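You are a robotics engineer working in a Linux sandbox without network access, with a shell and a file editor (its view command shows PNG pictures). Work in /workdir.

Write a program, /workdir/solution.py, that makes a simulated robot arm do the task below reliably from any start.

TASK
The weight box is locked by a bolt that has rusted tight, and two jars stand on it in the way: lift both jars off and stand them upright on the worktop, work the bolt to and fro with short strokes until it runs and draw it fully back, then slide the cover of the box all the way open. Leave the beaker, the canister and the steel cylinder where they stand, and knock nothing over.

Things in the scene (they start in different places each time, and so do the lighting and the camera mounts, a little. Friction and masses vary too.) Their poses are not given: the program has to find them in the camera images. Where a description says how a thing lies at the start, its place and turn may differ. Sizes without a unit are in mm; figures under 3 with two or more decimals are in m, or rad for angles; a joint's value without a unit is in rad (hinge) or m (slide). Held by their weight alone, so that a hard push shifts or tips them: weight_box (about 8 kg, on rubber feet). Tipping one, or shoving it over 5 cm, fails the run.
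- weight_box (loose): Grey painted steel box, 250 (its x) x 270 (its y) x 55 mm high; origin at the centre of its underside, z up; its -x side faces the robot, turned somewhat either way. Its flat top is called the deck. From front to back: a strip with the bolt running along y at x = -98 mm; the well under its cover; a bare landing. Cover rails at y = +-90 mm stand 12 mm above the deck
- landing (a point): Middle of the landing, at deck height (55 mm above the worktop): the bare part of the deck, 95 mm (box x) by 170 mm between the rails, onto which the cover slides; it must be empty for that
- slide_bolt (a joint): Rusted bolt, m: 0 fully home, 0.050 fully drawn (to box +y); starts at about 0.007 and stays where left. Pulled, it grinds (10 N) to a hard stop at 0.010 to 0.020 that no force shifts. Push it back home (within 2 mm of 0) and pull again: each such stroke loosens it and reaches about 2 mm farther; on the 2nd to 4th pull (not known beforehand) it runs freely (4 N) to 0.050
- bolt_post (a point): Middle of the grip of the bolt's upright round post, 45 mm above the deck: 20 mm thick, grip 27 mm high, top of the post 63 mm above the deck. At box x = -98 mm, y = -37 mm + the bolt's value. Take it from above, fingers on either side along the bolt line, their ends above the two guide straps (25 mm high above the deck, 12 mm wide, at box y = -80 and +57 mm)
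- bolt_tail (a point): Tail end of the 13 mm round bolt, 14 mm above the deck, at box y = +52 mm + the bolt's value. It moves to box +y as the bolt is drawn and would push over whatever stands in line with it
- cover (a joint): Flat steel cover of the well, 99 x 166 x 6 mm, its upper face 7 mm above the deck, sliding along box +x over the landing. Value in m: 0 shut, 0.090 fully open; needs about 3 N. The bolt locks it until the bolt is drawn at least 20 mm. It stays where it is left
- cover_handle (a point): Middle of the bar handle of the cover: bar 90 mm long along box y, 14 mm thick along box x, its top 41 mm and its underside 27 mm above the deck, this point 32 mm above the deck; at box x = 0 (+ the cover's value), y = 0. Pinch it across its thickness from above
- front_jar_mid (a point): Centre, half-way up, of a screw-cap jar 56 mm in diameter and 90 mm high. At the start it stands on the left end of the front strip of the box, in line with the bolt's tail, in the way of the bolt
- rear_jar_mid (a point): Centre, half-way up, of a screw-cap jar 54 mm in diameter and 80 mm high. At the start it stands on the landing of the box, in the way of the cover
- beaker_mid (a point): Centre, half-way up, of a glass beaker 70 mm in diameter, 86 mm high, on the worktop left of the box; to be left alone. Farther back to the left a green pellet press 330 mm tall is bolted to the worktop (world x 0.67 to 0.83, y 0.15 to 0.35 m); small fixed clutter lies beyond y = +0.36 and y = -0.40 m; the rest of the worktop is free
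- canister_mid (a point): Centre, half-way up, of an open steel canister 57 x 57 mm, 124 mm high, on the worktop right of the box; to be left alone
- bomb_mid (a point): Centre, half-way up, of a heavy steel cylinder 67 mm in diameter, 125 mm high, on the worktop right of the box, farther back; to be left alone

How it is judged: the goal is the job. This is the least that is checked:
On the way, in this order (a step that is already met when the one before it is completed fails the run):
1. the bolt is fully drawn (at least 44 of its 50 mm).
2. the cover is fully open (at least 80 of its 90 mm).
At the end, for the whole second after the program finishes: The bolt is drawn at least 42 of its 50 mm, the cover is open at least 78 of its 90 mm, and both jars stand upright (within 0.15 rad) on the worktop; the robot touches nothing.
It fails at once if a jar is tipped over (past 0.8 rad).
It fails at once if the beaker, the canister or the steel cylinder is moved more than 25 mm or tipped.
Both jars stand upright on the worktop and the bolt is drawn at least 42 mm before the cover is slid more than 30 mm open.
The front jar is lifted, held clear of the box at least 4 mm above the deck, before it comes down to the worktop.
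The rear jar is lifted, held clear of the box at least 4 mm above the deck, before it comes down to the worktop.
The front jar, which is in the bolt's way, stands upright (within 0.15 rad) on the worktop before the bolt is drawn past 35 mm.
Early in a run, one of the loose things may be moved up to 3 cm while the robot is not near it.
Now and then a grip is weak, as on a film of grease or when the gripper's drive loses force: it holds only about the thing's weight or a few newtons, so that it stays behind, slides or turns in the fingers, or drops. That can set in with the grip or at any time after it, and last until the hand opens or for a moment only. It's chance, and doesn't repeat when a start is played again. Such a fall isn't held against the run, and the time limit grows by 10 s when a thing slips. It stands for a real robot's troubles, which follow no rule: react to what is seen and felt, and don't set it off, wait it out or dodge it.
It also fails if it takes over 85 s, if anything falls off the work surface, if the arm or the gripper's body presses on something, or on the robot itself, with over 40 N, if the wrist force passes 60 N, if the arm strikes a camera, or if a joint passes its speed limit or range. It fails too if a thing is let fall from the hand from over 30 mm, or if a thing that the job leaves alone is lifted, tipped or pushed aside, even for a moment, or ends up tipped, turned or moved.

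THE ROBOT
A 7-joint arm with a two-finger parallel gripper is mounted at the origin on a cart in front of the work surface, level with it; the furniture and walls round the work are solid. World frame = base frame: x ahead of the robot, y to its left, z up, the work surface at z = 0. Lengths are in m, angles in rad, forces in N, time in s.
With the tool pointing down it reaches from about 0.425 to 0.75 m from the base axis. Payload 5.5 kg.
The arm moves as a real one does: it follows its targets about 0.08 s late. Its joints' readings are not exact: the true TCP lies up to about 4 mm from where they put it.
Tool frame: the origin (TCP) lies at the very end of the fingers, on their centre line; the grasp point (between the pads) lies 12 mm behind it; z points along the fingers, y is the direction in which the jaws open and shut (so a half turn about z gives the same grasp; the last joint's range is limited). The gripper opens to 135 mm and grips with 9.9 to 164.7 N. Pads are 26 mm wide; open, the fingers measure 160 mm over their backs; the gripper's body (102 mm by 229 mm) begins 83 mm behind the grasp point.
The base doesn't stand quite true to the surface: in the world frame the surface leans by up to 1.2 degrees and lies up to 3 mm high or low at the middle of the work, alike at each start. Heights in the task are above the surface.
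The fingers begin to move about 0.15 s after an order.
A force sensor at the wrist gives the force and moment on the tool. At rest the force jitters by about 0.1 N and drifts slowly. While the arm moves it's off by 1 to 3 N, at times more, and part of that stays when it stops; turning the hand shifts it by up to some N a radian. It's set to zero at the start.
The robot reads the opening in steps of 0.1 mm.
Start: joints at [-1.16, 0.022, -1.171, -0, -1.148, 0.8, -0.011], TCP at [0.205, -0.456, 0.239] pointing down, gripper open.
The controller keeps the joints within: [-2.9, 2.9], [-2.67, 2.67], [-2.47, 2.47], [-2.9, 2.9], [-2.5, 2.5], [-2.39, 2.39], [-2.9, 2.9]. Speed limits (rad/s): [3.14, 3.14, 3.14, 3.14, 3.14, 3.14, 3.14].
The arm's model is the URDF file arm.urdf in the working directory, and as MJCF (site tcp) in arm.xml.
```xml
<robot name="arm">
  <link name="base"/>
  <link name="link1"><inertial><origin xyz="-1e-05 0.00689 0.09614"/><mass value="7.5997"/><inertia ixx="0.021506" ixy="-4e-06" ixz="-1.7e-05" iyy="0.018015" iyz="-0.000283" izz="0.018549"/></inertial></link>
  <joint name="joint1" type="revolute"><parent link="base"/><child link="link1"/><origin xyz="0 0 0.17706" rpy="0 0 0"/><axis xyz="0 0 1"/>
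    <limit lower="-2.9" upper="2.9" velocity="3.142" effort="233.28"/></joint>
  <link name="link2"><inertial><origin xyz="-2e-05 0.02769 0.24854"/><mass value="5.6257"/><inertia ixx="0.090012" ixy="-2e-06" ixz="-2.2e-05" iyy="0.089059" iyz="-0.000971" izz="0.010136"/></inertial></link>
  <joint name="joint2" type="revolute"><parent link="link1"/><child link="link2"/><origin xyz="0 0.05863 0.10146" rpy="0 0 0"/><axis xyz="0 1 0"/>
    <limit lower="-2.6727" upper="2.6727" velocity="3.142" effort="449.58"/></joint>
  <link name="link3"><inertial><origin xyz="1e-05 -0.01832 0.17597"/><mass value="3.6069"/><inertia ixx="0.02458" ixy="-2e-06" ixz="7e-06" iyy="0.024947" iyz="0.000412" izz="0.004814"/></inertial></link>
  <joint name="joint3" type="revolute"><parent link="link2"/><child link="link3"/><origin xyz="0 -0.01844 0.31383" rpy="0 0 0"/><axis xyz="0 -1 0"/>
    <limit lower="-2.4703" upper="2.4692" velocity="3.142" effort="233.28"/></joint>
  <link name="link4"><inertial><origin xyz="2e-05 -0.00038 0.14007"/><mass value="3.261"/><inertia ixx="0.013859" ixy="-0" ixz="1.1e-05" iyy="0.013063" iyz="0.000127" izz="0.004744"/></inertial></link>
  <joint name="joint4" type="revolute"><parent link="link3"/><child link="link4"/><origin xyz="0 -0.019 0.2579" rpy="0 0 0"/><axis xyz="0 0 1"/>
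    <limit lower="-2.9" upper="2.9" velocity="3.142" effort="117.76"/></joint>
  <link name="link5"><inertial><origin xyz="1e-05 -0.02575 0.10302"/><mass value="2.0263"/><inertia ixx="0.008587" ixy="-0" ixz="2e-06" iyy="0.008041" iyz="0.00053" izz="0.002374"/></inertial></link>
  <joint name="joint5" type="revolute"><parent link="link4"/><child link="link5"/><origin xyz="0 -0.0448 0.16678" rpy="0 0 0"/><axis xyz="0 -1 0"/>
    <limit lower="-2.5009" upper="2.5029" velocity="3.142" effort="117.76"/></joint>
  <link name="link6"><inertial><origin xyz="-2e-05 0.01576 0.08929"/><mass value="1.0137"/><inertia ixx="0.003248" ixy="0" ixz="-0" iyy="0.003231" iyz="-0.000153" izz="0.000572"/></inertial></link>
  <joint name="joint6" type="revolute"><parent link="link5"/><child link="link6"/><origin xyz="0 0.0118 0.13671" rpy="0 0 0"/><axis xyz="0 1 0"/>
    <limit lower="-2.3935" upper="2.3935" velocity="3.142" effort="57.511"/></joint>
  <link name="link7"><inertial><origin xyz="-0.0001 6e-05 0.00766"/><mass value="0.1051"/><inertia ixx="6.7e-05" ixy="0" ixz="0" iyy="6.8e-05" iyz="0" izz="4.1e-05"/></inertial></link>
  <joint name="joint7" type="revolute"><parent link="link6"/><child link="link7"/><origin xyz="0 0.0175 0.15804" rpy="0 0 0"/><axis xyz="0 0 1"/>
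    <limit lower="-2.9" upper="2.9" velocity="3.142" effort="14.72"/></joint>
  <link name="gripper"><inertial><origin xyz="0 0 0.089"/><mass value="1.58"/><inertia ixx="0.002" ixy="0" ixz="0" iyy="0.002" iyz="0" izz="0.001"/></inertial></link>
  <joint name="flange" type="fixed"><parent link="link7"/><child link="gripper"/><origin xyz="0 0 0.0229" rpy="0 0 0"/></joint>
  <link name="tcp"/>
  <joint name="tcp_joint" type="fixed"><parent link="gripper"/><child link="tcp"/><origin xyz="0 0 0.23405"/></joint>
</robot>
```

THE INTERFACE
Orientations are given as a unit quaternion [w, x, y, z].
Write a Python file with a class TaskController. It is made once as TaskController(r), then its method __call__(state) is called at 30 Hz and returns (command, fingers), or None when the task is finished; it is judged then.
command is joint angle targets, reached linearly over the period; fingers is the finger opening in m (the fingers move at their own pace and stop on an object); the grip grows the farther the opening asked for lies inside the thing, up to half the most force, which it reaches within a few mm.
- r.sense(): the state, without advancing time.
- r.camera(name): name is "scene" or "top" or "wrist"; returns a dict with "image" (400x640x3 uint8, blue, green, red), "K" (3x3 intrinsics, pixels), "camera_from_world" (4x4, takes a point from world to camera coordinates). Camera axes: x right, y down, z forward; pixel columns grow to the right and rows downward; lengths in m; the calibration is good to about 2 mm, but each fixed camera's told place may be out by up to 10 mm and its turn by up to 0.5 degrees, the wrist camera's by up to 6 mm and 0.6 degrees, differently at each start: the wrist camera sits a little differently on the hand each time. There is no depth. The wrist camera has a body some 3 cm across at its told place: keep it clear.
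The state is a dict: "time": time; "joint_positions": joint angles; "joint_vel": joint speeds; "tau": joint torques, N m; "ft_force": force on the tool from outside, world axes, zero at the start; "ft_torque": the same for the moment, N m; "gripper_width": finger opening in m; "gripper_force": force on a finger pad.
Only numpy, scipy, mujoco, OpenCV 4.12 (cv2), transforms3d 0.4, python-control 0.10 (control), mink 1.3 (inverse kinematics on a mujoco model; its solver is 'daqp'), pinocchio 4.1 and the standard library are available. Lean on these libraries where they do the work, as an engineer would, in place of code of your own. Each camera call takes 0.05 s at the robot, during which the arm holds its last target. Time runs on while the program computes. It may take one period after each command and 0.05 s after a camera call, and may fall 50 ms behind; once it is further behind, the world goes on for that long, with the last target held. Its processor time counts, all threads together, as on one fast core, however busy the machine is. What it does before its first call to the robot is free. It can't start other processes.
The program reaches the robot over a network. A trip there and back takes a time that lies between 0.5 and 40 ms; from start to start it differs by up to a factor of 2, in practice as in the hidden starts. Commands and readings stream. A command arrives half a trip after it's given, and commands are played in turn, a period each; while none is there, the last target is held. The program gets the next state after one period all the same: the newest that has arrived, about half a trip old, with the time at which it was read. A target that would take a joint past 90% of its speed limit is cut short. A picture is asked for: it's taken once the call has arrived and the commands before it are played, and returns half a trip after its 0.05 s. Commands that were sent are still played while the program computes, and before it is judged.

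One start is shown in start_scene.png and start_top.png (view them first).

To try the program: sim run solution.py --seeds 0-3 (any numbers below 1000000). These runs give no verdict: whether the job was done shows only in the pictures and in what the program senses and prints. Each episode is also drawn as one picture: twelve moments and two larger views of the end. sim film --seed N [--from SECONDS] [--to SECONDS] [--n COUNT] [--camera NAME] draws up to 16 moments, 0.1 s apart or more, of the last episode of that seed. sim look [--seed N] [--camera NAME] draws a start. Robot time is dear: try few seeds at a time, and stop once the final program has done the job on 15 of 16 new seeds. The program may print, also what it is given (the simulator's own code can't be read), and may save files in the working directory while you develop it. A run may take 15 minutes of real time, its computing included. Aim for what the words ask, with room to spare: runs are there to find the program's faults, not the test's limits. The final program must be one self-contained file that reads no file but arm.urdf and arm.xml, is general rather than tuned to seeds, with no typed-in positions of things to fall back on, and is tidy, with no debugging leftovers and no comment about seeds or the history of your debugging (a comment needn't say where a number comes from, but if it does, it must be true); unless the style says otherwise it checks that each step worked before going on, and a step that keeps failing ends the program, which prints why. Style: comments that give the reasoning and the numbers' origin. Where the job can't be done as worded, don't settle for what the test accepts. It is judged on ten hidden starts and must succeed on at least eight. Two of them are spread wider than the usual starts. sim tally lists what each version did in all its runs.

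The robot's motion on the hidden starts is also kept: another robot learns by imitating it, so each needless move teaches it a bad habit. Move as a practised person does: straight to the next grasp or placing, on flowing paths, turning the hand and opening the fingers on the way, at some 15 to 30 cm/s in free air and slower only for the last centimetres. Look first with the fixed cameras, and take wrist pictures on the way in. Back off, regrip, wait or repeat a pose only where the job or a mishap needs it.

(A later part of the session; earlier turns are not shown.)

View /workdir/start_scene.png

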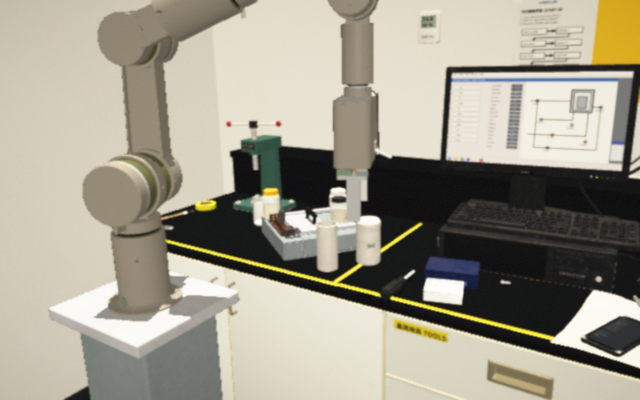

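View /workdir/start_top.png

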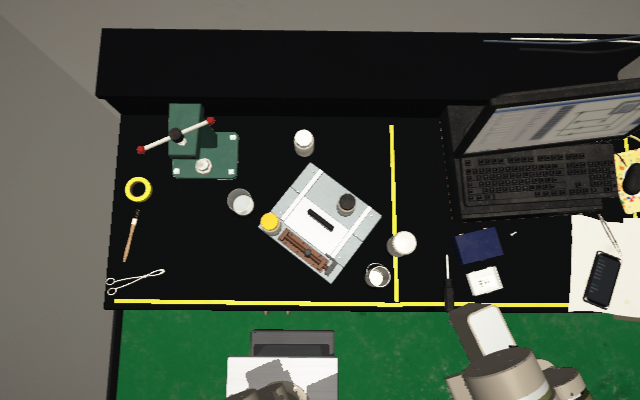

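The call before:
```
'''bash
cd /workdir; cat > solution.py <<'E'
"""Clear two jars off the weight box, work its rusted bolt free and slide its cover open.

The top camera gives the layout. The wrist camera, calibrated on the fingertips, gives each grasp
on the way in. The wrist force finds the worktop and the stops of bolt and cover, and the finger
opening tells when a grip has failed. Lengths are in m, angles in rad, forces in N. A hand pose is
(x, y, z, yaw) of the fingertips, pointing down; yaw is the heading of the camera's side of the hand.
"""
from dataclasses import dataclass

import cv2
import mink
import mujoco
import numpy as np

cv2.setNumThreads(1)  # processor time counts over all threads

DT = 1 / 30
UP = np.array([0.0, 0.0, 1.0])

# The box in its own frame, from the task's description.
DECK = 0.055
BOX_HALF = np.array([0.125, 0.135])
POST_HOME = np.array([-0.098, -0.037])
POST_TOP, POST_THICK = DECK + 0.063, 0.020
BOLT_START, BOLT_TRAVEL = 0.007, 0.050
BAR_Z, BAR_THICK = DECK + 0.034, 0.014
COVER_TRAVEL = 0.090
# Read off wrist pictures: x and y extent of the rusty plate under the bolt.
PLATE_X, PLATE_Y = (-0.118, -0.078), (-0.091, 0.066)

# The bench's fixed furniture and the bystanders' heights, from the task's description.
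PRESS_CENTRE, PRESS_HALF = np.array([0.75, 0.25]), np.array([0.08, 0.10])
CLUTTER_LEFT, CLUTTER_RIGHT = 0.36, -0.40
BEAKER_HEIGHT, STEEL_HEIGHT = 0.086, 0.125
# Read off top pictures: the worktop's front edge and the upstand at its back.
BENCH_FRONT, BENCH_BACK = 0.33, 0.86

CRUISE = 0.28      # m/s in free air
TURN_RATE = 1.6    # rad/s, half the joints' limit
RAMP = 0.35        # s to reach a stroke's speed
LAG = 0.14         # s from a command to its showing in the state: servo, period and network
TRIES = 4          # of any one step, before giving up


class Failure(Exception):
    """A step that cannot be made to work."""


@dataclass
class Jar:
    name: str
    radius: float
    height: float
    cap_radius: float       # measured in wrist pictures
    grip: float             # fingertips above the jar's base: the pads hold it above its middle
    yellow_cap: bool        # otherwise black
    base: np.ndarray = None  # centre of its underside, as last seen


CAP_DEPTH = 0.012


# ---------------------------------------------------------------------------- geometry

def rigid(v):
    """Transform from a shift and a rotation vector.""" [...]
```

View /workdir/pics/a.png

```text
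t 0.15251922607421875 [588.7 -38.   -0.   -0.    0.   -7. ] [501.9  74.4  55. ] [668.  -50.5  55. ]
1 [499.5  84.1  48.3] 0.23 [499.5  84.2  48.2] 0.23 [623.7  -3.6  47.2] 0.0 [623.7  -3.6  47.2] 0.0
2 [502.2  83.4  48.3] 0.65 [505.   90.1  38.6] 0.9 [668.3 -76.   47.2] 0.0 [668.3 -76.   47.2] 0.0
3 [502.3  83.9  48.2] 0.67 [502.5  90.1  33.3] 0.75 [669.5 -39.5  47.4] 0.83 [665.8 -39.8  53.4] 0.85
4 [502.5  83.7  48. ] 0.67 [501.5  85.6  41.9] 0.9 [669.5 -39.9  47.3] 0.81 [665.6 -39.7  55. ] 0.96
5 [501.4  84.4  48.1] 0.52 [501.3  84.8  47.4] 0.52 [668.5 -38.9  47.5] 0.92 [665.  -40.3  54.5] 0.94
6 [516.3  44.5  47.6] 0.0 [516.3  44.5  47.6] 0.0 [667.7 -38.2  47.2] 0.67 [664.9 -40.3  54.4] 0.94
7 [502.6  82.8  47.7] 0.44 [503.5  84.3  44.6] 0.46 [628.8 -56.5  47.4] 0.0 [628.8 -56.5  47.4] 0.0
8 [502.3  83.2  47.8] 0.44 [504.4  84.8  42.9] 0.46 [624.8 -83.   47.4] 0.0 [624.8 -83.   47.4] 0.0
t 0.1369178295135498 [516.  -44.9  -0.   -0.   -0.  -31.8] [486.4  99.6  55. ] [596.1 -78.6  55. ]
1 [448.3  87.5  54.3] 0.0 [448.3  87.5  54.3] 0.0 [567.  -98.8  53.1] 0.0 [567.  -98.8  53.1] 0.0
2 [493.5 100.4  52.4] 0.94 [495.5 105.   46.7] 1.0 [605.5 -74.   51.3] 0.98 [601.7 -75.2  57.2] 0.98
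3 [498.5 103.   51.2] 0.67 [498.8 106.2  45.3] 0.79 [608.6 -73.4  50.2] 0.9 [606.4 -73.   55.1] 0.85
4 [496.  100.6  50.1] 0.88 [495.2 103.5  44.3] 0.98 [606.9 -76.   49.1] 0.9 [605.1 -74.6  56.1] 0.98
5 [494.5 101.   49.5] 0.29 [494.4 101.5  48.7] 0.29 [606.2 -74.1  48.8] 0.75 [604.9 -74.9  54.9] 0.96
6 [509.4  59.3  49.2] 0.0 [509.4  59.3  49.2] 0.0 [605.1 -75.1  48.6] 0.79 [604.3 -76.   55.7] 0.94
7 [496.3 102.   49.3] 0.52 [497.2 104.2  45.1] 0.54 [605.5 -75.8  48.7] 0.46 [602.5 -74.8  52.8] 0.5
8 [495.7 101.   49.6] 0.4 [501.  105.1  35.2] 0.58 [ 563.3 -118.7   49. ] 0.0 [ 563.3 -118.7   49. ] 0.0
t 0.15945720672607422 [591.2 -87.9  -0.    0.    0.   10.3] [479.1  -2.1  55. ] [ 681.7 -111.2   55. ]
1 [475.9   6.4  51.2] 0.94 [478.5  10.   45.5] 0.98 [ 717.7 -141.9   50.3] 0.0 [ 717.7 -141.9   50.3] 0.0
2 [476.2   5.1  50.5] 0.94 [478.    8.3  43.5] 0.98 [667.6 -72.1  49.6] 0.0 [667.6 -72.1  49.6] 0.0
3 [477.6   5.4  50.1] 0.85 [477.7   6.3  45.4] 0.88 [ 681.3 -102.6   49.2] 0.62 [ 678.  -101.7   54.7] 0.65
4 [476.3   3.7  49.7] 0.6 [476.   4.  47.] 0.6 [ 681.8 -103.4   49. ] 0.38 [ 681.3 -103.2   49.8] 0.38
5 [475.7   4.6  49. ] 0.69 [473.5   6.4  41.2] 0.83 [ 680.8 -102.5   48.4] 0.94 [ 677.4 -102.    54. ] 0.94
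6 [475.1   4.8  48.4] 0.62 [472.8   6.8  41.2] 0.94 [ 680.  -104.    47.9] 0.65 [ 676.1 -102.9   55.4] 0.96
7 [477.2   5.1  49.2] 0.46 [479.8   5.1  36.1] 0.94 [634.5 -74.5  48.6] 0.0 [634.5 -74.5  48.6] 0.0
8 [478.1   3.1  49.1] 0.54 [481.7   2.1  36.7] 0.75 [ 636.6 -148.3   48.4] 0.0 [ 636.6 -148.3   48.4] 0.0
```

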